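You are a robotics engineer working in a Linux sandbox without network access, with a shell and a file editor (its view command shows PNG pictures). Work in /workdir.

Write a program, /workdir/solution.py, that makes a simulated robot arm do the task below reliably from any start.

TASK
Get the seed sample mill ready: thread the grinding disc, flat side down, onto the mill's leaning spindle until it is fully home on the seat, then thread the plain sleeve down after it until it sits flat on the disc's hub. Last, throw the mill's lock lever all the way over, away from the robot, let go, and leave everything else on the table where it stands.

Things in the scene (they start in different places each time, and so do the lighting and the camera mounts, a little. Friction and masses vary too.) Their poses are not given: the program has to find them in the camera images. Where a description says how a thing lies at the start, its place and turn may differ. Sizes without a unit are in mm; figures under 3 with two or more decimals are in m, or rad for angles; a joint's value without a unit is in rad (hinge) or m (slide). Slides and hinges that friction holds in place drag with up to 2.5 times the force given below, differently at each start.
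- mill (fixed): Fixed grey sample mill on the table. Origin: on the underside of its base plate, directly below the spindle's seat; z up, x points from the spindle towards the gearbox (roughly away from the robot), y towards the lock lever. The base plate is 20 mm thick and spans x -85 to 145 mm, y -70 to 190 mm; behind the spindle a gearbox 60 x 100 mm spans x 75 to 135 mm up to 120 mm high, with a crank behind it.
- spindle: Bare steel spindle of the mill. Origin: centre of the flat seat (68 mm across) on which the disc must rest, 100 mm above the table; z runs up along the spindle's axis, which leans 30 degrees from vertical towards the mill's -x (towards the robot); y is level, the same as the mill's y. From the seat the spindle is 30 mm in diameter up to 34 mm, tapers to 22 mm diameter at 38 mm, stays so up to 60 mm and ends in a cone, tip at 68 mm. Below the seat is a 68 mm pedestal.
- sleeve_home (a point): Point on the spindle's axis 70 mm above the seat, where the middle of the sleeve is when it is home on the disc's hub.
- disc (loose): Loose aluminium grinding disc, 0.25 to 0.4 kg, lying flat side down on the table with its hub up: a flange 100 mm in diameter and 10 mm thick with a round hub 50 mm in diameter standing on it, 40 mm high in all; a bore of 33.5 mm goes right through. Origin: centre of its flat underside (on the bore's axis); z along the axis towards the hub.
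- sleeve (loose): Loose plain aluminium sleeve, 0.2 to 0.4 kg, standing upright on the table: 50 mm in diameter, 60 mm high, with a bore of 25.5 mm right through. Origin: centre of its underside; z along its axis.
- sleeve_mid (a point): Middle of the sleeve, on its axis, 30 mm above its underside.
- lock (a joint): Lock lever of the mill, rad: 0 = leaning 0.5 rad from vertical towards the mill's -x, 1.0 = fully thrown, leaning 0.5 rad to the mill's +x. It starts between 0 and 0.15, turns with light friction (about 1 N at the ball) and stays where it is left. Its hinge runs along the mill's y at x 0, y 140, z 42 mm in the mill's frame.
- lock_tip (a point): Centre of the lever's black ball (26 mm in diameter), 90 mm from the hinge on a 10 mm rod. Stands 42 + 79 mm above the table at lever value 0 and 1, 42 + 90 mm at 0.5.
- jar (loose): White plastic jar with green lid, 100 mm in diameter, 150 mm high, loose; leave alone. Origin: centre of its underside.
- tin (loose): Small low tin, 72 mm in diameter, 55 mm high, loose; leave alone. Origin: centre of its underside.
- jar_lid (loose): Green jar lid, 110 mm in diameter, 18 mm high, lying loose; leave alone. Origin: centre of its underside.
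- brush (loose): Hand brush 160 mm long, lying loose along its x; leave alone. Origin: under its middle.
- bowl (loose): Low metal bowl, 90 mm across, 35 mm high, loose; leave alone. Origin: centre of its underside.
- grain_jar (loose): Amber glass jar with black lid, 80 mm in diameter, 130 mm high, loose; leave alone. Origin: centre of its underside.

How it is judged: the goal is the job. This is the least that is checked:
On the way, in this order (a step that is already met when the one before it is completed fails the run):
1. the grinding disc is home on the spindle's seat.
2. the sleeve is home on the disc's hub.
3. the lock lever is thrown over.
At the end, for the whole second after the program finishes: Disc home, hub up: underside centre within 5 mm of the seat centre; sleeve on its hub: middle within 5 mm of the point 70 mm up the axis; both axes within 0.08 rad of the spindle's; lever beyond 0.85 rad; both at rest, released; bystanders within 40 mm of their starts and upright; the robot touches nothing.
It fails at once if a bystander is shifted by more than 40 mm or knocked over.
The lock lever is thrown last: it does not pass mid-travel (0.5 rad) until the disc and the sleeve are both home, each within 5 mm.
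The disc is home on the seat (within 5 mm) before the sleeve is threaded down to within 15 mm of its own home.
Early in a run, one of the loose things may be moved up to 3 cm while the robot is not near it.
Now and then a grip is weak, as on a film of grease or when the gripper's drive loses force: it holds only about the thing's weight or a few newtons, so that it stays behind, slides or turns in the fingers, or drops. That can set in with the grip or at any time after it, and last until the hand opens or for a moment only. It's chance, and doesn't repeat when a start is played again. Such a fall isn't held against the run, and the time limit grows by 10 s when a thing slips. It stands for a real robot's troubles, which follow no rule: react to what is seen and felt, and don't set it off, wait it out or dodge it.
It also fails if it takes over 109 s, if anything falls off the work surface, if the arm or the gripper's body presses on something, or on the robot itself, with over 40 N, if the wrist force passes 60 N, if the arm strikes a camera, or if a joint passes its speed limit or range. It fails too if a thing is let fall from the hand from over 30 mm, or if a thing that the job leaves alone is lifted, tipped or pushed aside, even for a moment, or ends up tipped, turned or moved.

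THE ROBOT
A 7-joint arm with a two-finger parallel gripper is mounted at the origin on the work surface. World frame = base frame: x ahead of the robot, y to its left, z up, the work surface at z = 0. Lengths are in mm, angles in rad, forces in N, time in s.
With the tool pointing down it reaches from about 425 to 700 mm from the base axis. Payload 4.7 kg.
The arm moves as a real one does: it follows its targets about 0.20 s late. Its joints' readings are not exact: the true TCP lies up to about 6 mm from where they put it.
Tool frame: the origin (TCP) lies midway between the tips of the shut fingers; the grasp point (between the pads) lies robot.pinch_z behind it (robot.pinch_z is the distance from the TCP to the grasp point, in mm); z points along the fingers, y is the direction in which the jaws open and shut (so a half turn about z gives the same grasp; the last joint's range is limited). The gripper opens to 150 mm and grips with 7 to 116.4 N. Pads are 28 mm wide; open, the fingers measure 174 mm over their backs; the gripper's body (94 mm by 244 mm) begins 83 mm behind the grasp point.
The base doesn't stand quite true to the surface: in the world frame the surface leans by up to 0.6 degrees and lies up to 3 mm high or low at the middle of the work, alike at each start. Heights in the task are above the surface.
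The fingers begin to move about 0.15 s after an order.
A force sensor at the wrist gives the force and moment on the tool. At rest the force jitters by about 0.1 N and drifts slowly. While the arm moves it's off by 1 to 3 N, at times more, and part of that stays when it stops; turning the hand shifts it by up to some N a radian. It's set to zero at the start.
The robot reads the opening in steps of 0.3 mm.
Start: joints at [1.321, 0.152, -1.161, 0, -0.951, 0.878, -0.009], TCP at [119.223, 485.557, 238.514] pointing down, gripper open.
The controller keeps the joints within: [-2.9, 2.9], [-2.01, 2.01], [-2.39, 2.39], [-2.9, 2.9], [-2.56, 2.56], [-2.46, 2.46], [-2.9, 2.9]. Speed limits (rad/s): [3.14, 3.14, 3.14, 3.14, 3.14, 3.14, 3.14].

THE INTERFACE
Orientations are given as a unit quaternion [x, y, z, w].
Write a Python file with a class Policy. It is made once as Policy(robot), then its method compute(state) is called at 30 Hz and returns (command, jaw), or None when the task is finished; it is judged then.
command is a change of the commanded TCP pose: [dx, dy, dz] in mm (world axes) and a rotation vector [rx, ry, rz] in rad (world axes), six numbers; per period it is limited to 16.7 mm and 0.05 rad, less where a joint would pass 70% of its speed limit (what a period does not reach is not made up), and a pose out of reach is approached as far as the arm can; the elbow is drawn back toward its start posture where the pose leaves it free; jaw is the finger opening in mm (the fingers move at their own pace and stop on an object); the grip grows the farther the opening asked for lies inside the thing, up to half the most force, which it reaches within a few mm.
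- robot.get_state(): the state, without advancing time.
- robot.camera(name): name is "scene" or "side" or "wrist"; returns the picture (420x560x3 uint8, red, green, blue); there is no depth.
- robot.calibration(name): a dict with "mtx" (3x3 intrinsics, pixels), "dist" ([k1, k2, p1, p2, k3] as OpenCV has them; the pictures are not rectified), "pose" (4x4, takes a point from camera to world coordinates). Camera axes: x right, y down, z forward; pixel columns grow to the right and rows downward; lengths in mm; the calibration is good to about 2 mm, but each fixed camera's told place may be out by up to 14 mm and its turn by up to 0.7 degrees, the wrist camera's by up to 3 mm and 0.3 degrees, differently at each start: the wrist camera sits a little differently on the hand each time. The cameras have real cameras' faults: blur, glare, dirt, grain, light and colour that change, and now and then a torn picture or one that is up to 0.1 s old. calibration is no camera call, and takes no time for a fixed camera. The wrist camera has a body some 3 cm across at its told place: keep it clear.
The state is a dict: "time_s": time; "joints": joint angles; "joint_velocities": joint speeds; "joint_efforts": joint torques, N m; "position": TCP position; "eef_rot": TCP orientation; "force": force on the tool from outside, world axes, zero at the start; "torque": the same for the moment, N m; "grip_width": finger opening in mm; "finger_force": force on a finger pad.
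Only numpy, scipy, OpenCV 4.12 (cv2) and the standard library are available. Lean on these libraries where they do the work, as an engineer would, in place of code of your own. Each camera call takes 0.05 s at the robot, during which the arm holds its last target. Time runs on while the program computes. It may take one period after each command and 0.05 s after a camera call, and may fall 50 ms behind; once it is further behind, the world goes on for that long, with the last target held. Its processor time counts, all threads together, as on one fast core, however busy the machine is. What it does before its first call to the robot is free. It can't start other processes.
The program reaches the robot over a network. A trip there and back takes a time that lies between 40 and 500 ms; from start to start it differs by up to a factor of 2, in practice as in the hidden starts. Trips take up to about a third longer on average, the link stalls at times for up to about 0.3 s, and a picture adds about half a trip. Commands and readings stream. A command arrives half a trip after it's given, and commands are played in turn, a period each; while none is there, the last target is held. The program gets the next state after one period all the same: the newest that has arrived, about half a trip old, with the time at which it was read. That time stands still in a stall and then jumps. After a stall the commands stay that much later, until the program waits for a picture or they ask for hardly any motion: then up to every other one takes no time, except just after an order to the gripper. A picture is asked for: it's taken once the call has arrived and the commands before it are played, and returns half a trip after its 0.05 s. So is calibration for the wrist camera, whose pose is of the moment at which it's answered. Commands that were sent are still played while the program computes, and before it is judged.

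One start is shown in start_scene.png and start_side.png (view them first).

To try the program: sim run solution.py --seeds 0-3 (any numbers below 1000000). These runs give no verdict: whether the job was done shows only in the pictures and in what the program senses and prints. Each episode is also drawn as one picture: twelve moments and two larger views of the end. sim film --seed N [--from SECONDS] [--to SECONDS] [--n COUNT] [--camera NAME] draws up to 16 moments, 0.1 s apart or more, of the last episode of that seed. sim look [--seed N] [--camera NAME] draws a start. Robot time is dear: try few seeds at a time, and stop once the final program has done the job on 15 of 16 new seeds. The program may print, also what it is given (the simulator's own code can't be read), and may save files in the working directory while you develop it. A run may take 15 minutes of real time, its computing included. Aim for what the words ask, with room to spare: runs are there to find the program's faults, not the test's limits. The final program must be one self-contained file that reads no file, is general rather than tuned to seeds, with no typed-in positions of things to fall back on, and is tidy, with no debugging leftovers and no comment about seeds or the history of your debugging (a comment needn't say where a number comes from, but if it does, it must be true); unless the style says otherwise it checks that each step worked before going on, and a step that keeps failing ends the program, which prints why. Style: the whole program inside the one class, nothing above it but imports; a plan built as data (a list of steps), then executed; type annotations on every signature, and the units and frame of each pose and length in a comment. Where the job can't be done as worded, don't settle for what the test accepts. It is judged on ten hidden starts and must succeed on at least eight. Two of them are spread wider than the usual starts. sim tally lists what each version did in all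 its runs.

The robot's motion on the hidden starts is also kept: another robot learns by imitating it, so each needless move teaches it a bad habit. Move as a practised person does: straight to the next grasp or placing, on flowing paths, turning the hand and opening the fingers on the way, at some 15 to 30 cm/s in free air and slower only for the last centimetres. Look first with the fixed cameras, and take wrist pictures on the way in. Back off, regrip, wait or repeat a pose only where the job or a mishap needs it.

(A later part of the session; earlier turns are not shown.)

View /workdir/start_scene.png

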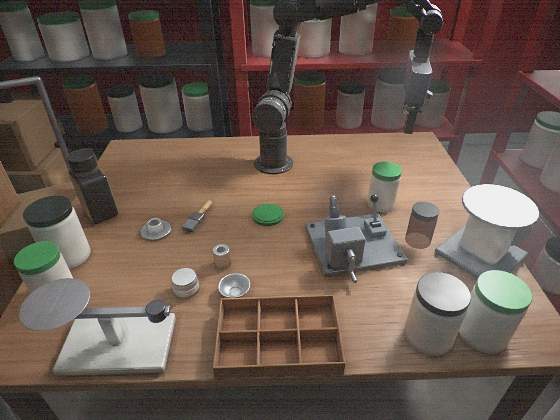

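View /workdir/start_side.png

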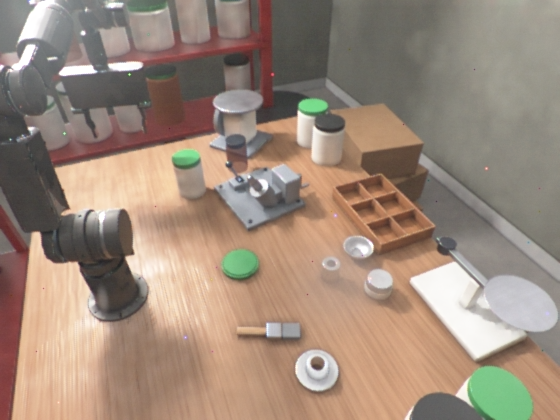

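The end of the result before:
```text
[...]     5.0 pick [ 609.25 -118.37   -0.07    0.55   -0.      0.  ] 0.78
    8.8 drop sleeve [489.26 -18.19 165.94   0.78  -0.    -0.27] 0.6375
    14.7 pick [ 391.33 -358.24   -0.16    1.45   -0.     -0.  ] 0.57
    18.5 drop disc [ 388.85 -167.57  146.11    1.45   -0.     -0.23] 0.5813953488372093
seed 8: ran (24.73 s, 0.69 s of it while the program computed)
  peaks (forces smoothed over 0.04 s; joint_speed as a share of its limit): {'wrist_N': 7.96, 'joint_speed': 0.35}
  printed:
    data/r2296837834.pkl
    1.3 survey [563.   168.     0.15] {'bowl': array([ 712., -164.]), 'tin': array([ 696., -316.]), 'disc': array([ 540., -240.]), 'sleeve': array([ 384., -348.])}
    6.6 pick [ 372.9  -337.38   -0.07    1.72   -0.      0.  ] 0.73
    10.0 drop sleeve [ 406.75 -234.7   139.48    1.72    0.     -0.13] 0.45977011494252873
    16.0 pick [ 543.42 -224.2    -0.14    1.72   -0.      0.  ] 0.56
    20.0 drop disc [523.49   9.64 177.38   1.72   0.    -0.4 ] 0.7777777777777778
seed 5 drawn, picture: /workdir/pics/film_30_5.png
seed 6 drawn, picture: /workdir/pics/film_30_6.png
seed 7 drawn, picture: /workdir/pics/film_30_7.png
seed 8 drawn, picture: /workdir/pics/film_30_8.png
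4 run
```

```bash
cd /workdir; python3 -c "
from ov import *
import re
fs=re.findall(r'data/r\d+.pkl',open('out2.txt').read())
rows=[]
for s,f in zip(range(5,9),fs):
  log,p=rd(f)
  rows.append(np.hstack([p[3][1][:,:,::-1],p[5][1][:,:,::-1],cv2.resize(cv2.imread(f'pics/film_30_{s}.png')[675:,600:],(560,420))]))
cv2.imwrite('m.png',np.vstack(rows))"
```

View /workdir/m.png

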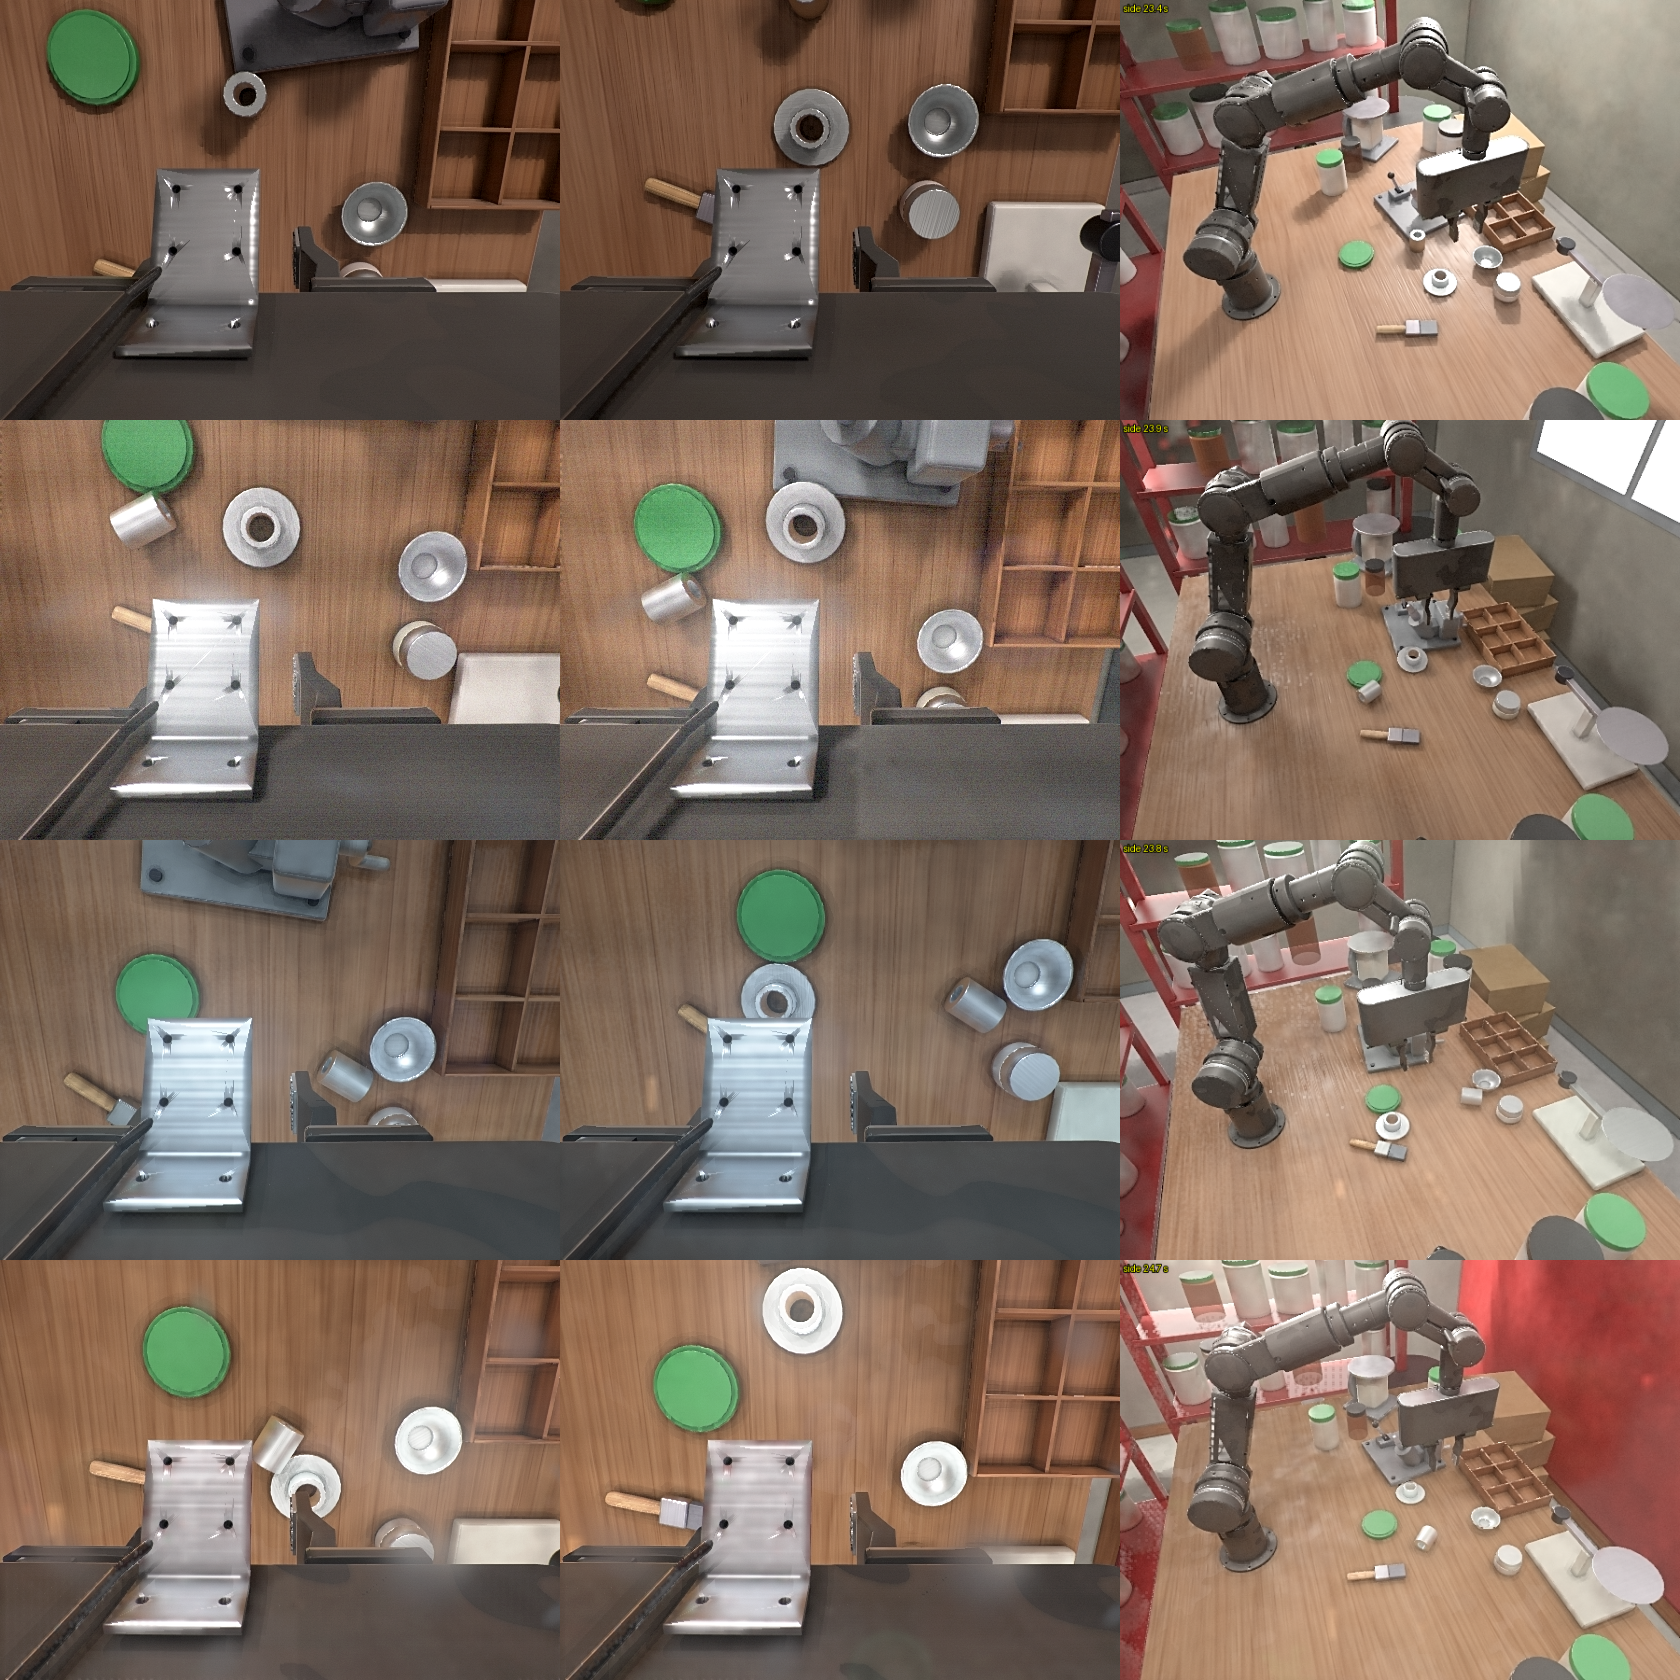

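```bash
cd /workdir; python3 - <<'E'
s=open('solution.py').read()
def rep(a,b):
    global s
    assert s.count(a)==1,(s.count(a),a)
    s=s.replace(a,b)
def block(a,b,new):
    global s
    i=s.index(a); j=s.index(b,i); s=s[:i]+new+s[j:]

block("    Motion = Gen","    class Mishap","    Motion = Generator[np.ndarray, None, None]  # yields one target pose of the hand per period\n\n")
rep("from typing import Any,","from typing import Any,")
block('    GRASP = {','    def __init__','''    GRASP = {"disc": 18.0, "sleeve": 25.0}  # mm, part frame: height of the TCP when gripping
    SIZE = {"bowl": (45, 35), "tin": (36, 55), "lid": (55, 18), "disc": (50, 40), "sleeve": (25, 60)}  # mm: radius, height
    OPEN, SHUT, EMPTY = 78.0, 38.0, 45.0  # mm of opening: two orders, and the width of a lost grip
    SEEN = 0.33  # least edge score of a trusted fit
    TRIES = 4  # failures of one step that end the program

''')
block("        self.way_out: list","        self.script =",'''        self.way_out: list = []  # legs (see path) that lead clear of the last contact; the next path begins with them
        self.lens: dict = {}  # calibration of the wrist camera
        self.mount = np.eye(4)  # wrist camera to hand frame, mm
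        self.mill = np.zeros(6)  # pose, world
        self.depth = 0.0  # mm, spindle frame: height at which the wrist camera shows the seat
        self.things: dict = {}  # name: pose, world
        self.vacant = np.zeros(2)  # mm, world: where the disc was picked up first
        self.held = np.zeros(6)  # pose of the gripped part, hand frame
        self.sag = 0.0  # mm that the gripped part has slid towards the fingertips
        self.skew = np.zeros(6)  # mm, hand frame: where the camera shows a gripped part, less where it is expected
        self.tare = np.zeros(3)  # N, world: force reading with the part hanging free
        self.seated: set = set()  # parts known to be home
        self.lost: set = set()  # parts that must be searched for
''')
block('                self.Step(f"pick {part}"','            ]\n','''                self.Step(f"recover {part}", self.recover, (part,), f"recover {part}"),
                self.Step(f"pick {part}", self.pick, (part,), f"recover {part}"),
                self.Step(f"carry {part}", self.carry, (part,), f"recover {part}"),
                self.Step(f"aim {part}", self.aim, (part,), f"carry {part}"),
                self.Step(f"thread {part}", self.thread, (part,), f"carry {part}"),
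                self.Step(f"confirm {part}", self.confirm, (part,), f"recover {part}"),
''')
block("        self.slips =","    def thread(",'''        shifts = [mill - self.mill for mill in mills]
        for thing in self.SIZE:
            self.things[thing], score = self.locate(thing, views, shifts)
            if thing in self.HOME and score < self.SEEN:
                raise self.Mishap(f"the fixed cameras do not show the {thing}")
        yield self.target

    def recover(self, part: str) -> Motion:
        """If the part is lost, look down for it round its last known place, and stand it up if it has toppled."""
        if part not in self.lost:
            return
        self.jaw = self.OPEN
        x, y = self.things[part][:2]
        for shift in (-90, -270, 90):  # mm, world y
            overview = np.array([np.clip(x, 420, 560), np.clip(y + shift, -430, 150), 300, 1.4, 0, 0])
            yield from self.path([(overview, 250)])
            yield from self.settle(15)
            found, score, lying = self.scan(self.look("wrist"), part)
            if score > self.SEEN + 0.1:
                break
        else:
            raise self.Mishap("it is nowhere to be seen in a pose that can be gripped")
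        self.things[part] = found
        if lying:
            yield from self.stand_up(found)
        self.lost.discard(part)

    def pick(self, part: str) -> Motion:
        """Go to the part, take a wrist picture on the way in, and grip it from above."""
        self.jaw = self.OPEN
        expected = self.things[part]
        yield from self.path(self.sweep(self.offset(self.grasp(part), x=-25, y=60, z=160)))
        yield from self.settle(20)
        model = self.rims(part)
        for _ in range(2):
            view = self.look("wrist")
            rough = self.search(view, model[::2], expected, (66, 66, 0, 0, 0, 0), (2, 2, 1, 1, 1, 1))
            found, score = self.refine(view, model, rough, rough, (30, 30, 0.5, 0.001, 0.002, 0.002))
            if score > self.SEEN:
                break
        else:
            self.lost.add(part)
            raise self.Mishap("it is not where it was expected")
        self.things[part] = found
        if not self.vacant.any():
            self.vacant = found[:2]
        grasp = self.grasp(part)
        yield from self.reach(grasp, self.SHUT)
        aside = (np.linalg.inv(self.frame(self.hand)) @ self.frame(found))[0, 3]
        self.held = np.array([aside, 0, -self.GRASP[part], 0, 0, 0])
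        self.way_out = [(self.offset(grasp, z=15), 50), (self.offset(grasp, z=85), 180)]

    def carry(self, part: str) -> Motion:
        """Bring the part beside the spindle's tip, where the wrist camera looks down the spindle."""
        for pose in chain(self.path([(self.holding(-80, self.TIP + 32), 260)]), self.settle(15)):
            if self.width() < self.EMPTY:
                if np.linalg.norm((self.hand - self.things[part])[:2]) > 40 or self.hand[2] > 80:
                    self.things[part] = np.r_[self.hand[:2], 0, 0, 0, 0]
                    self.lost.add(part)
                raise self.Mishap("it slipped out of the fingers")
            yield pose

    def aim(self, part: str) -> Motion:
        """Measure the spindle and the gripped part in one picture, so that the camera's errors cancel."""
        view = self.look("wrist")
        self.tare = self.states[-1]["force"]
        if self.width() < self.EMPTY:
            raise self.Mishap("the fingers are empty")
        if part == "disc":
            self.measure_mill(view)
        self.measure_held(view, part)
        yield self.target

''')
rep("from collections import Counter, deque\n","from collections import Counter, deque\nfrom itertools import chain\n")
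block("        entry = self.TIP","    def throw(",'''        entry = self.TIP - self.HOME[part]  # mm above home, as are the heights below
        approach = [(self.holding(0, self.TIP + self.sag + z), speed) for z, speed in ((28, 150), (-20, 45))]
        for pose in self.path(approach):
            if (pose - home)[:3] @ axes[:, 2] - self.sag < entry + 12:
                break
            yield pose
        blocked = 0  # periods
        while True:
            push = (self.force() - self.tare) @ axes  # N, hand frame
            height, ordered = ((pose - home)[:3] @ axes[:, 2] - self.sag for pose in (self.hand, self.target))
            touching = push[2] > 5
            blocked += touching
            if touching and abs(height) < 7:
                self.seated.add(part)
                break
            if height + self.sag < -3.5 or blocked > 2 * self.RATE or self.width() < self.EMPTY:
                break
            if ordered < 16 and self.jaw == self.SHUT:
                self.jaw = self.width() + 0.35  # a light grip slides before the stiff arm can press hard
            sink = np.interp(ordered, (3, 12, 30, 50), (7, 18, 25, 50)) / self.RATE  # mm in this period
            if touching:
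                sink = ordered - height + 0.8
            elif blocked:
                sink = min(sink, 7 / self.RATE)
            sink = min(sink, ordered + self.sag + 5.5)
            give = 0.3 * (push[:2] - np.clip(push[:2], -2, 2)) / self.RATE  # mm in this period
            yield self.target + np.r_[axes @ np.r_[give, -sink], 0, 0, 0]
        yield self.offset(self.target, z=height - ordered)
        if height > entry - 12 and self.width() > self.EMPTY:
            self.jaw = self.SHUT
            self.way_out = [(self.offset(home, z=entry + self.sag + 25), 60)]
            raise self.Mishap("it catches on the tip")
        self.jaw = self.OPEN
        yield from self.hold(5)
        top = max(self.TIP, self.HOME[part] + self.SIZE[part][1])  # mm, spindle frame
        self.way_out = [(self.offset(self.target, z=10), 80), (self.over_spindle(0, top + 24), 200)]

    def confirm(self, part: str) -> Motion:
        """If the part was not felt to sit, look down the spindle to see whether it is home."""
        if part in self.seated:
            return
        yield from self.path([(self.over_spindle(-80, 135), 200)])
        yield from self.settle(15)
        found, score = self.measure_threaded(self.look("wrist"), part)
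        if score < self.SEEN:
            self.things[part] = np.r_[self.hand[:2], 0, 0, 0, 0]
            self.lost.add(part)
            raise self.Mishap("it is not on the spindle")
        if found[2] > self.HOME[part] + 8:
            self.things[part] = self.offset(self.spindle(), *found[:3])
            raise self.Mishap("it hangs on the spindle short of home")
        self.seated.add(part)

''')
rep("np.linspace(0.1, 0.94, 6)","np.linspace(0.1, 0.98, 6)")
rep("along * 10 / self.RATE","along * 12 / self.RATE")
rep("    # ------------------------------------------------------------------ places of the hand\n",'''    # ------------------------------------------------------------------ a toppled sleeve

    def stand_up(self, lying: np.ndarray) -> Motion:
        """Stand the sleeve up where the disc lay; lying is the pose of its middle (world), axis along x.

        It has usually rolled against something, so it is first taken by its ends and laid in the
        open. There it is gripped with the hand leaning one way and set down leaning the other.
        """
        side, upright = self.leaning(24, -0.74), self.leaning(37, 0.74)
        ends, laid = (
            self.roomiest([np.r_[place, yaw + turn, 0, 0] for turn in np.pi * np.arange(-1.5, 2)], np.zeros(4), "sleeve")
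            for place, yaw in ((lying[:3] + (0, 0, 1), lying[3]), (np.r_[self.vacant, 27], side[3])))
        yield from self.transfer(ends, laid, 60)
        yield from self.transfer(side, upright, 50)
        self.things["sleeve"] = np.r_[self.vacant, 0, 0, 0, 0]

    def leaning(self, height: float, pitch: float) -> np.ndarray:
        """Hand pose (world), pitched (rad) across the arm's reach, with the pads at a height (mm) over the vacant spot."""
        across = np.arctan2(self.vacant[1], self.vacant[0]) + np.sign(pitch) * np.pi / 2  # leans to the mill's side
        turns = np.linspace(-0.6, 0.6, 7)
        yaws = np.r_[across + turns, across - np.sign(pitch) * np.pi + turns]
        poses = [self.offset(np.r_[self.vacant, height, yaw, pitch, 0], z=-self.robot.pinch_z) for yaw in yaws]
        return self.roomiest(poses, np.r_[5 * abs(turns), 20 + 5 * abs(turns)], "sleeve")

    def transfer(self, grasp: np.ndarray, release: np.ndarray, size: float) -> Motion:
        """Grip the sleeve across its size (mm) at one hand pose and let go of it at another (both world)."""
        rise = np.array([0, 0, 1.0, 0, 0, 0])
        self.jaw = size + 30
        self.way_out.append((np.r_[self.offset(grasp, z=70)[:2], 170, grasp[3:]], 250))
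        yield from self.reach(grasp, size - 12)
        self.things["sleeve"] = np.r_[release[:2], 0, 0, 0, 0]
        travel = 150 if np.linalg.norm((release - grasp)[:2]) > 40 else 70  # mm, height gained on the way
        legs = [(grasp + 15 * rise, 50), (grasp + travel * rise, 180), (release + travel * rise, 250)]
        for pose in chain(self.path(legs + [(release + 20 * rise, 150), (release, 40)]), self.hold(4)):
            if self.width() < size - 5:
                self.things["sleeve"] = np.r_[self.hand[:2], 0, 0, 0, 0]
                self.way_out = [(self.target + 60 * rise, 150)]
                raise self.Mishap("it slipped while it was being stood up")
            yield pose
        self.jaw = size + 30
        yield from self.hold(8)
        self.way_out = [(self.offset(release, z=15), 60), (self.offset(release, z=90), 180)]

    # ------------------------------------------------------------------ places of the hand
''')
block("    def free_yaw(","    # ------------------------------------------------------------------ motion",'''    def grasp(self, part: str) -> np.ndarray:
        """Hand pose (world) for gripping a standing part, turned as nearly as for threading as there is room."""
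        place = self.things[part]
        turns = np.arange(-2.4, 1.25, 0.1)
        threading = self.mill[3] + np.pi / 2 - place[3]
        poses = [self.offset(place, z=self.GRASP[part], yaw=threading + turn) for turn in turns]
        return self.roomiest(poses, 8 * abs(turns), part)

    def roomiest(self, poses: list, costs: np.ndarray, part: str) -> np.ndarray:
        """The hand pose (world) with the most room from all but the part, less its cost (both mm)."""
        # Obstacles are upright cylinders: x, y, radius, top (mm, world).
        obstacles = [(*self.things[name][:2], *self.SIZE[name]) for name in self.things.keys() - self.seated - {part}]
        mill = [(105, -22, 42, 120), (105, 22, 42, 120), (-40, 140, 20, 140)]
        if self.things[part][2] < 60:
            mill += [(-5, 0, 52, 135), (-30, 0, 20, 170)]
        obstacles = np.array(obstacles + [(*self.offset(self.mill, x, y)[:2], r, top) for x, y, r, top in mill])
        # The hand is points on its fingers, its body's underside and the camera (mm, hand frame).
        hand = np.array([*product((-14, 14), (-52, -39, 39, 52), (0,)), *product((-14, 14), (-72, 72), (30,)),
                         *product((-47, 0, 47), np.linspace(-122, 122, 9), (94,)), (70, 0, 120), (95, -20, 185)])
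        worth = np.full(len(poses), -np.inf)
        rooms = worth.copy()
        for i, pose in enumerate(poses):
            if abs(pose[3] - np.arctan2(pose[1], pose[0])) < 2.5:  # within the last joint's range
                points = hand @ self.frame(pose)[:3, :3].T + pose[:3]
                beside = cdist(points[:, :2], obstacles[:, :2]) - obstacles[:, 2]
                above = points[:, 2:] - obstacles[:, 3]
                rooms[i] = np.maximum(beside, 4 * above).min()  # heights are known much better than places
                worth[i] = min(rooms[i], 35) - costs[i]
        if rooms[worth.argmax()] < -12:
            raise self.Mishap("there is no room for the hand")
        return poses[worth.argmax()]

''')
rep("from itertools import chain","from itertools import chain, product")
rep("from scipy.spatial.transform","from scipy.spatial.distance import cdist\nfrom scipy.spatial.transform")
block("    def check_grip(","    def path(",'''    def reach(self, grasp: np.ndarray, jaw: float) -> Motion:
        """Come down along the fingers to a hand pose (world) and close the jaws to an opening (mm)."""
        yield from self.path([(self.offset(grasp, z=70), 220), (self.offset(grasp, z=18), 140), (grasp, 60)])
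        yield from self.hold(3)
        self.jaw = jaw
        yield from self.hold(11)

''')
rep('''"""Target poses, one per period, along the pending way out and then the legs, with corners rounded."""''',
'''"""Target poses, one per period, along the pending way out and then the legs, with corners rounded.

        A leg is a goal pose of the hand (world) and the speed on the way there (mm/s).
        """''')
block("    def locate(","    # ------------------------------------------------------------------ edge fitting",'''    def locate(self, thing: str, views: list, shifts: list) -> tuple:
        """Pose (world) and score of an upright round thing, from views that show things out by shifts (mm, world)."""
        poses = self.grid((540, -200, 0, 0, 0, 0), (240, 320, 0, 0, 0, 0), (4, 4, 1, 1, 1, 1))
        model = self.outline(thing)
        maps = []
        for view, shift in zip(views, shifts):
            shown = poses + shift
            shown[:, 3] = np.arctan2(view.eye[1] - shown[:, 1], view.eye[0] - shown[:, 0])
            scores = self.match(view, model, shown).reshape(len(np.unique(poses[:, 0])), -1)
            maps.append(ndimage.maximum_filter(scores, 5))
        total = np.mean(maps, axis=0)
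        best = ndimage.uniform_filter(total, 3).argmax()
        return poses[best], float(total.flat[best])

    def measure_mill(self, view: View) -> None:
        """Correct the mill's pose, and with it the places that the fixed cameras gave."""
        model = self.mill_edges()
        rough = self.search(view, model[::2], self.mill, (36, 36, 0, 0.04, 0, 0), (2, 2, 1, 0.02, 1, 1))
        found, score = self.refine(view, model, rough, rough, (30, 30, 5, 0.05, 0.002, 0.002))
        if score < self.SEEN:
            raise self.Mishap("the wrist camera does not show the mill")
        # The picture tells depth poorly, so the mill slides along the spindle until it stands on the table.
        axis = self.frame(self.offset(found, pitch=-self.LEAN))[:3, 2]
        self.depth = found[2] / axis[2]
        mill = np.r_[found[:3] - axis * self.depth, found[3], 0, 0]
        for name in self.things.keys() - {"disc"}:
            self.things[name] = self.things[name] + (mill - self.mill) * (1, 1, 0, 0, 0, 0)
        self.mill = mill

    def measure_held(self, view: View, part: str) -> None:
        """Find how the part sits in the fingers; it may have slid, or turned about the pads."""
        view = view._replace(matrix=view.matrix @ self.frame(self.hand))  # fits are now in the hand frame
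        pads = self.GRASP[part] + self.robot.pinch_z  # mm, part frame: where the fit has its origin
        model = self.moved(self.held_edges(part), np.array([0, 0, -pads, 0, 0, 0]))
        gripped = np.array([self.held[0], 0, self.robot.pinch_z, 0, 0, 0])
        expected = gripped + self.skew
        play = 5 if part == "disc" else 1  # mm sideways: little of the sleeve shows, so it relies on the skew
        rough = self.search(view, model, expected - (0, 0, 15, 0, 0, 0), (play, play, 18, 0, 0, 0), (1, 1, 1.5, 1, 1, 1))
        found, score = self.refine(view, model, rough, expected, (play / 2, play / 2, 10, 0.001, 0.003, 0.003))
        self.sag = 0.0
        if score > self.SEEN - 0.1:
            if part == "disc":
                self.skew = (found - gripped) * (1, 1, 0, 0, 0, 0)
            drop = expected[2] - found[2] - 4  # mm; a firmly held part shows about 4 mm low
            self.sag = drop if drop > 4 else 0.0
        self.held = np.array([self.held[0], 0, -self.GRASP[part], 0, 0, 0])

    def measure_threaded(self, view: View, part: str) -> tuple:
        """Pose (spindle frame) and score of a part on the spindle."""
        view = view._replace(matrix=view.matrix @ self.frame(self.offset(self.spindle(), z=self.depth)))
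        model = self.rims(part)
        span = (self.TIP - self.HOME[part]) / 2  # mm
        rough = self.search(view, model, (0, 0, self.TIP - span - 3, 0, 0, 0), (8, 8, span + 3, 0, 0, 0), (1, 1, 2, 1, 1, 1))
        return self.refine(view, model, rough, rough, (5, 5, 10, 0.001, 0.003, 0.003))

    def scan(self, view: View, part: str) -> tuple:
        """Search a wrist view for a fallen part; gives its pose (world), the score and whether it lies on its side."""
        places = self.grid((*view.eye[:2], 0, 0, 0, 0), (280, 200, 0, 0, 0, 0), (3.5, 3.5, 1, 1, 1, 1))
        x, y, _ = ((places[:, :3] - self.mill[:3]) @ self.frame(self.mill)[:3, :3]).T  # mm, mill frame
        plate = (abs(x - 30) < 115) & (abs(y - 60) < 130)
        places[plate, 2] = 20
        others = np.array([self.things[name][:2] for name in ("bowl", "tin", "lid")])
        places = places[~(plate & (x > -45) & (y > -55)) & (cdist(places[:, :2], others).min(axis=1) > 35)]
        model = self.rims(part)
        rough = places[self.match(view, model[::2], places).argmax()]
        rough = self.search(view, model, rough + (0, 0, 5, 0, 0, 0), (4, 4, 10, 0, 0, 0), (1, 1, 5, 1, 1, 1))
        tilt = 0.2 if part == "disc" else 0.002  # rad: the disc may lean on something
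        found, score = self.refine(view, model, rough, rough, (30, 30, 10, 0.001, tilt, tilt))
        if found[2] < 5 and np.hypot(*found[4:]) < 0.12:
            found[2:] = 0
        if part == "disc":
            return found, score, False
        model = self.lying_edges()
        poses = np.vstack([places + (0, 0, 25, yaw, 0, 0) for yaw in np.linspace(0, np.pi, 15, endpoint=False)])
        best = poses[self.match(view, model[::2], self.rolled(poses, view.eye)).argmax()]
        poses = self.grid(best, (5, 5, 0, 0.16, 0, 0), (1, 1, 1, 0.04, 1, 1))
        scores = self.match(view, model, self.rolled(poses, view.eye))
        if scores.max() > score:
            return poses[scores.argmax()], float(scores.max()), True
        return found, score, False

    @staticmethod
    def rolled(poses: np.ndarray, eye: np.ndarray) -> np.ndarray:
        """Level poses (world) rolled about their x axes until z faces the eye (mm, world)."""
        x, y, z = (eye - poses[:, :3]).T
        return np.c_[poses[:, :5], np.arctan2(x * np.sin(poses[:, 3]) - y * np.cos(poses[:, 3]), z)]

''')
rep('''            self.sense(self.robot.get_state())
            return self.make_view''','''            self.sense(self.robot.get_state())
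            if np.linalg.norm((self.hand - self.target)[:3]) > 6:  # what the arm did not reach is not made up
                self.target = self.hand.copy()
            return self.make_view''')
rep("clear[172:, 135:266]","clear[168:, 138:264]")
rep('''            "bowl": [ring(45, 35, 32)],
''','''            "bowl": [ring(45, 35, 32)],
            "lid": [ring(55, 18, 20), ring(55, 0, 8, half)],
''')
rep("    def mill_edges(",'''    def lying_edges(self) -> np.ndarray:
        """The outline of the sleeve with its middle at the origin and its axis along x, seen from +z."""
        edges = [self.flanks(25, -28, 28, 24), self.ring(25, -30, 20, 1.4), self.ring(25, 30, 20, 1.4)]
        return self.moved(np.vstack(edges), np.array([0, 0, 0, 0, -np.pi / 2, 0]))

    def mill_edges(''')
# held pose / skew bookkeeping
rep("@ np.linalg.inv(self.frame(self.held)))","@ np.linalg.inv(self.frame(self.held + self.skew)))")
rep('''        self.held = np.array([self.held[0], 0, -self.GRASP[part], 0, 0, 0])

    def measure_thr''','''
    def measure_thr''')
block('        """Find how the part sits','        play = 5','''        """Find how the part sits in the fingers, and whether it has slid."""
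        view = view._replace(matrix=view.matrix @ self.frame(self.hand))  # fits are now in the hand frame
        model = self.held_edges(part)
        expected = self.held + (self.skew if part == "sleeve" else 0)
''')
rep("(found - gripped)","(found - self.held)")
open('solution.py','w').write(s)
E
cat > t3.py <<'E'
from ov import *
import re,time,warnings
class R: pinch_z=11.5
out=[]
for f in re.findall(r'data/r\d+.pkl',open('out2.txt').read()+open('out1.txt').read()):
    log,p=rd(f); P=Policy(R); P.mill=p[3][6]
    V=[P.make_view(*q[1:5]) for q in p[:2]]
    for t in P.SIZE: P.things[t],sc=P.locate(t,V,[np.zeros(6)]*2)
    print(f,'lid',P.things['lid'][:2])
    for k in (2,3,4,5):
        v=P.make_view(*p[k][1:5]); it=[]
        row=f' {k} {p[k][8]}'
        for part in('disc','sleeve'):
            t=time.time(); fo,sc,ly=P.scan(v,part); row+=f' | {part} {fo} {sc:.2f} {ly} {time.time()-t:.1f}s'
            if sc>.3: it.append((P.lying_edges(),P.rolled(fo[None],v.eye)) if ly else (P.rims(part),fo[None]))
        print(row)
        if k in(3,5) and len(out)<8: out.append(draw(P,p[k],it,2)[:560,100:1000])
    if p[5][8]=='aim':
        P.mill=p[5][6]; m=P.mill.copy(); P.mill=p[3][6]; P.measure_mill(P.make_view(*p[3][1:5]))
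        v=P.make_view(*p[5][1:5]); v0=P.make_view(*p[3][1:5])
        print('   threaded',P.depth,P.measure_threaded(v,'disc'),'no sleeve',P.measure_threaded(v,'sleeve'),'no disc',P.measure_threaded(v0,'disc'))
cv2.imwrite('m.png',np.vstack([np.hstack(out[k:k+2]) for k in range(0,8,2)]))
E
python3 t3.py
```

View /workdir/m.png

```text
data/r2296781630.pkl lid [324.  24.]
 2 pick | disc [ 481.122 -136.635    0.       0.       0.       0.   ] 0.23 False 0.0s | sleeve [ 479.383 -135.473    0.       0.       0.       0.   ] 0.81 False 0.5s
 3 execute | disc [793.99   -4.623   0.      0.      0.      0.   ] 0.26 False 0.0s | sleeve [516.565 -12.55    0.      0.      0.      0.   ] 0.84 False 0.5s
 4 pick | disc [ 477.809 -426.76     0.       0.       0.       0.   ] 0.73 False 0.1s | sleeve [ 469.327 -423.142    0.       0.       0.       0.   ] 0.45 False 0.6s
 5 execute | disc [ 518.154 -167.681    0.       0.       0.       0.   ] 0.74 False 0.0s | sleeve [ 782.982 -117.959   25.       1.546    0.       0.   ] 0.56 True 0.5s
data/r2296758748.pkl lid [356.  -8.]
 2 pick | disc [ 364.806 -346.558    0.       0.       0.       0.   ] 0.24 False 0.0s | sleeve [ 363.96  -344.947    0.       0.       0.       0.   ] 0.76 False 0.5s
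 3 execute | disc [ 480.801 -101.062    0.       0.       0.       0.   ] 0.74 False 0.0s | sleeve [338.707 -92.359  25.      0.459   0.      0.   ] 0.58 True 0.5s
 4 pick | disc [ 481.258 -102.841    0.       0.       0.       0.   ] 0.67 False 0.0s | sleeve [479.636 -95.73    0.      0.      0.      0.   ] 0.42 False 0.5s
 5 execute | disc [507.396   1.497   0.      0.      0.      0.   ] 0.58 False 0.0s | sleeve [337.372 -92.915  25.      0.459   0.      0.   ] 0.46 True 0.4s
data/r2296902479.pkl lid [368. -48.]
 2 pick | disc [ 608.336 -123.147    0.       0.       0.       0.   ] 0.26 False 0.0s | sleeve [ 609.524 -120.439    0.       0.       0.       0.   ] 0.83 False 0.5s
 3 execute | disc [ 622.066 -157.481    0.       0.       0.       0.   ] 0.19 False 0.0s | sleeve [ 620.766 -158.828   25.       2.603    0.       0.   ] 0.59 True 0.4s
 4 pick | disc [ 392.01  -359.725    0.       0.       0.       0.   ] 0.73 False 0.0s | sleeve [ 387.811 -351.821    0.       0.       0.       0.   ] 0.48 False 0.5s
 5 execute | disc [ 363.359 -156.663    0.       0.       0.       0.   ] 0.72 False 0.0s | sleeve [ 619.801 -159.3     25.       2.593    0.       0.   ] 0.62 True 0.5s
data/r2296837834.pkl lid [400. -60.]
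 2 pick | disc [ 548.592 -224.485    0.       0.       0.       0.   ] 0.67 False 0.0s | sleeve [ 374.457 -338.484    0.       0.       0.       0.   ] 0.81 False 0.6s
 3 execute | disc [ 541.91  -227.659    0.       0.       0.       0.   ] 0.51 False 0.0s | sleeve [ 501.555 -158.756   25.       1.007    0.       0.   ] 0.46 True 0.5s
 4 pick | disc [ 544.912 -225.178    0.       0.       0.       0.   ] 0.68 False 0.0s | sleeve [ 503.515 -160.259   25.       1.007    0.       0.   ] 0.69 True 0.5s
 5 execute | disc [526.634  50.717   0.      0.      0.      0.   ] 0.73 False 0.0s | sleeve [530.409  42.693   0.      0.      0.      0.   ] 0.48 False 0.5s
data/r2089910680.pkl lid [332.  -8.]
 2 pick | disc [ 375.68  -338.706    0.       0.       0.       0.   ] 0.72 False 0.1s | sleeve [ 547.429 -247.919    0.       0.       0.       0.   ] 0.78 False 0.6s
 3 aim | disc [637.306 -13.024   0.      0.      0.      0.   ] 0.15 False 0.0s | sleeve [620.727 -51.165  25.      2.304   0.      0.   ] 0.40 True 0.5s
 4 pick | disc [ 540.539 -248.816    0.       0.       0.       0.   ] 0.24 False 0.1s | sleeve [ 541.745 -250.296    0.       0.       0.       0.   ] 0.77 False 0.6s
 5 aim | disc [589.232   9.868  19.716  -0.     -0.008   0.013] 0.11 False 0.1s | sleeve [375.061 -87.711  25.      1.676   0.      0.   ] 0.29 True 0.5s
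   threaded -8.539828360501001 (array([-2.101, -0.244, -3.45 , -0.   ,  0.   ,  0.   ]), 0.5993353724479675) no sleeve (array([ 4.478, -0.182, 61.946,  0.   , -0.   ,  0.   ]), 0.3377299904823303) no disc (array([ 8.972, -3.34 , 40.974, -0.   ,  0.   ,  0.   ]), 0.22345243394374847)
data/r2089932932.pkl lid [352. -12.]
 2 pick | disc [ 410.529 -355.346    0.       0.       0.       0.   ] 0.73 False 0.0s | sleeve [ 406.376 -349.061    0.       0.       0.       0.   ] 0.41 False 0.6s
 3 aim | disc [558.511 -52.834   0.      0.      0.      0.   ] 0.38 False 0.0s | sleeve [624.175 -29.311  25.      1.885   0.      0.   ] 0.34 True 0.5s
 4 pick | disc [504.605 -39.048   0.      0.      0.      0.   ] 0.23 False 0.0s | sleeve [505.538 -37.394   0.      0.      0.      0.   ] 0.77 False 0.5s
 5 aim | disc [641.624 -70.898   0.      0.      0.      0.   ] 0.14 False 0.0s | sleeve [657.889 -25.191  25.      2.972   0.      0.   ] 0.41 True 0.5s
   threaded -5.819243635116257 (array([-2.406, -0.153, -2.64 , -0.   ,  0.   ,  0.   ]), 0.6988292932510376) no sleeve (array([ 3.212, -1.554, 33.646,  0.   ,  0.   , -0.   ]), 0.40960782766342163) no disc (array([-1.241,  2.476, -0.457,  0.   ,  0.   ,  0.   ]), 0.16900649666786194)
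data/r2089910372.pkl lid [384. -64.]
 2 pick | disc [ 439.609 -394.748    0.       0.       0.       0.   ] 0.76 False 0.0s | sleeve [ 437.279 -387.433    0.       0.       0.       0.   ] 0.52 False 0.5s
 3 aim | disc [529.862 -52.953   6.364  -0.     -0.01    0.038] 0.38 False 0.0s | sleeve [586.914  -9.776  25.      2.264   0.      0.   ] 0.41 True 0.5s
 4 pick | disc [ 495.68  -228.225    0.       0.       0.       0.   ] 0.26 False 0.0s | sleeve [ 494.763 -225.215    0.       0.       0.       0.   ] 0.81 False 0.6s
 5 aim | disc [340.013 -39.872   0.      0.      0.      0.   ] 0.23 False 0.0s | sleeve [347.067 -36.012  25.      2.972   0.      0.   ] 0.30 True 0.5s
   threaded -4.973781913968831 (array([-2.288,  0.295, -2.994,  0.   ,  0.   ,  0.   ]), 0.7031121850013733) no sleeve (array([ 3.692, -1.064, 37.125, -0.   , -0.   , -0.   ]), 0.3887387812137604) no disc (array([0.727, 2.164, 0.663, 0.   , 0.   , 0.   ]), 0.17590084671974182)
data/r2089910595.pkl lid [368. -72.]
 2 pick | disc [ 420.061 -237.856    0.       0.       0.       0.   ] 0.75 False 0.0s | sleeve [ 416.349 -232.6      0.       0.       0.       0.   ] 0.51 False 0.6s
 3 aim | disc [572.094 -40.867   5.663  -0.     -0.027   0.036] 0.41 False 0.0s | sleeve [636.923 -11.703  25.      2.054   0.      0.   ] 0.39 True 0.5s
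 4 pick | disc [ 480.108 -121.763    0.       0.       0.       0.   ] 0.25 False 0.0s | sleeve [ 480.645 -120.401    0.       0.       0.       0.   ] 0.81 False 0.5s
 5 aim | disc [676.72    4.031   6.805  -0.      0.031  -0.071] 0.17 False 0.0s | sleeve [685.679 -40.076  25.      1.636   0.      0.   ] 0.39 True 0.5s
   threaded -7.365186025395814 (array([-1.593,  0.286, -4.86 , -0.   ,  0.   ,  0.   ]), 0.7025725245475769) no sleeve (array([ 4.236, -0.726, 31.84 ,  0.   , -0.   , -0.   ]), 0.44809189438819885) no disc (array([ 4.   ,  0.008, 43.31 ,  0.   , -0.   ,  0.   ]), 0.20825861394405365)
```

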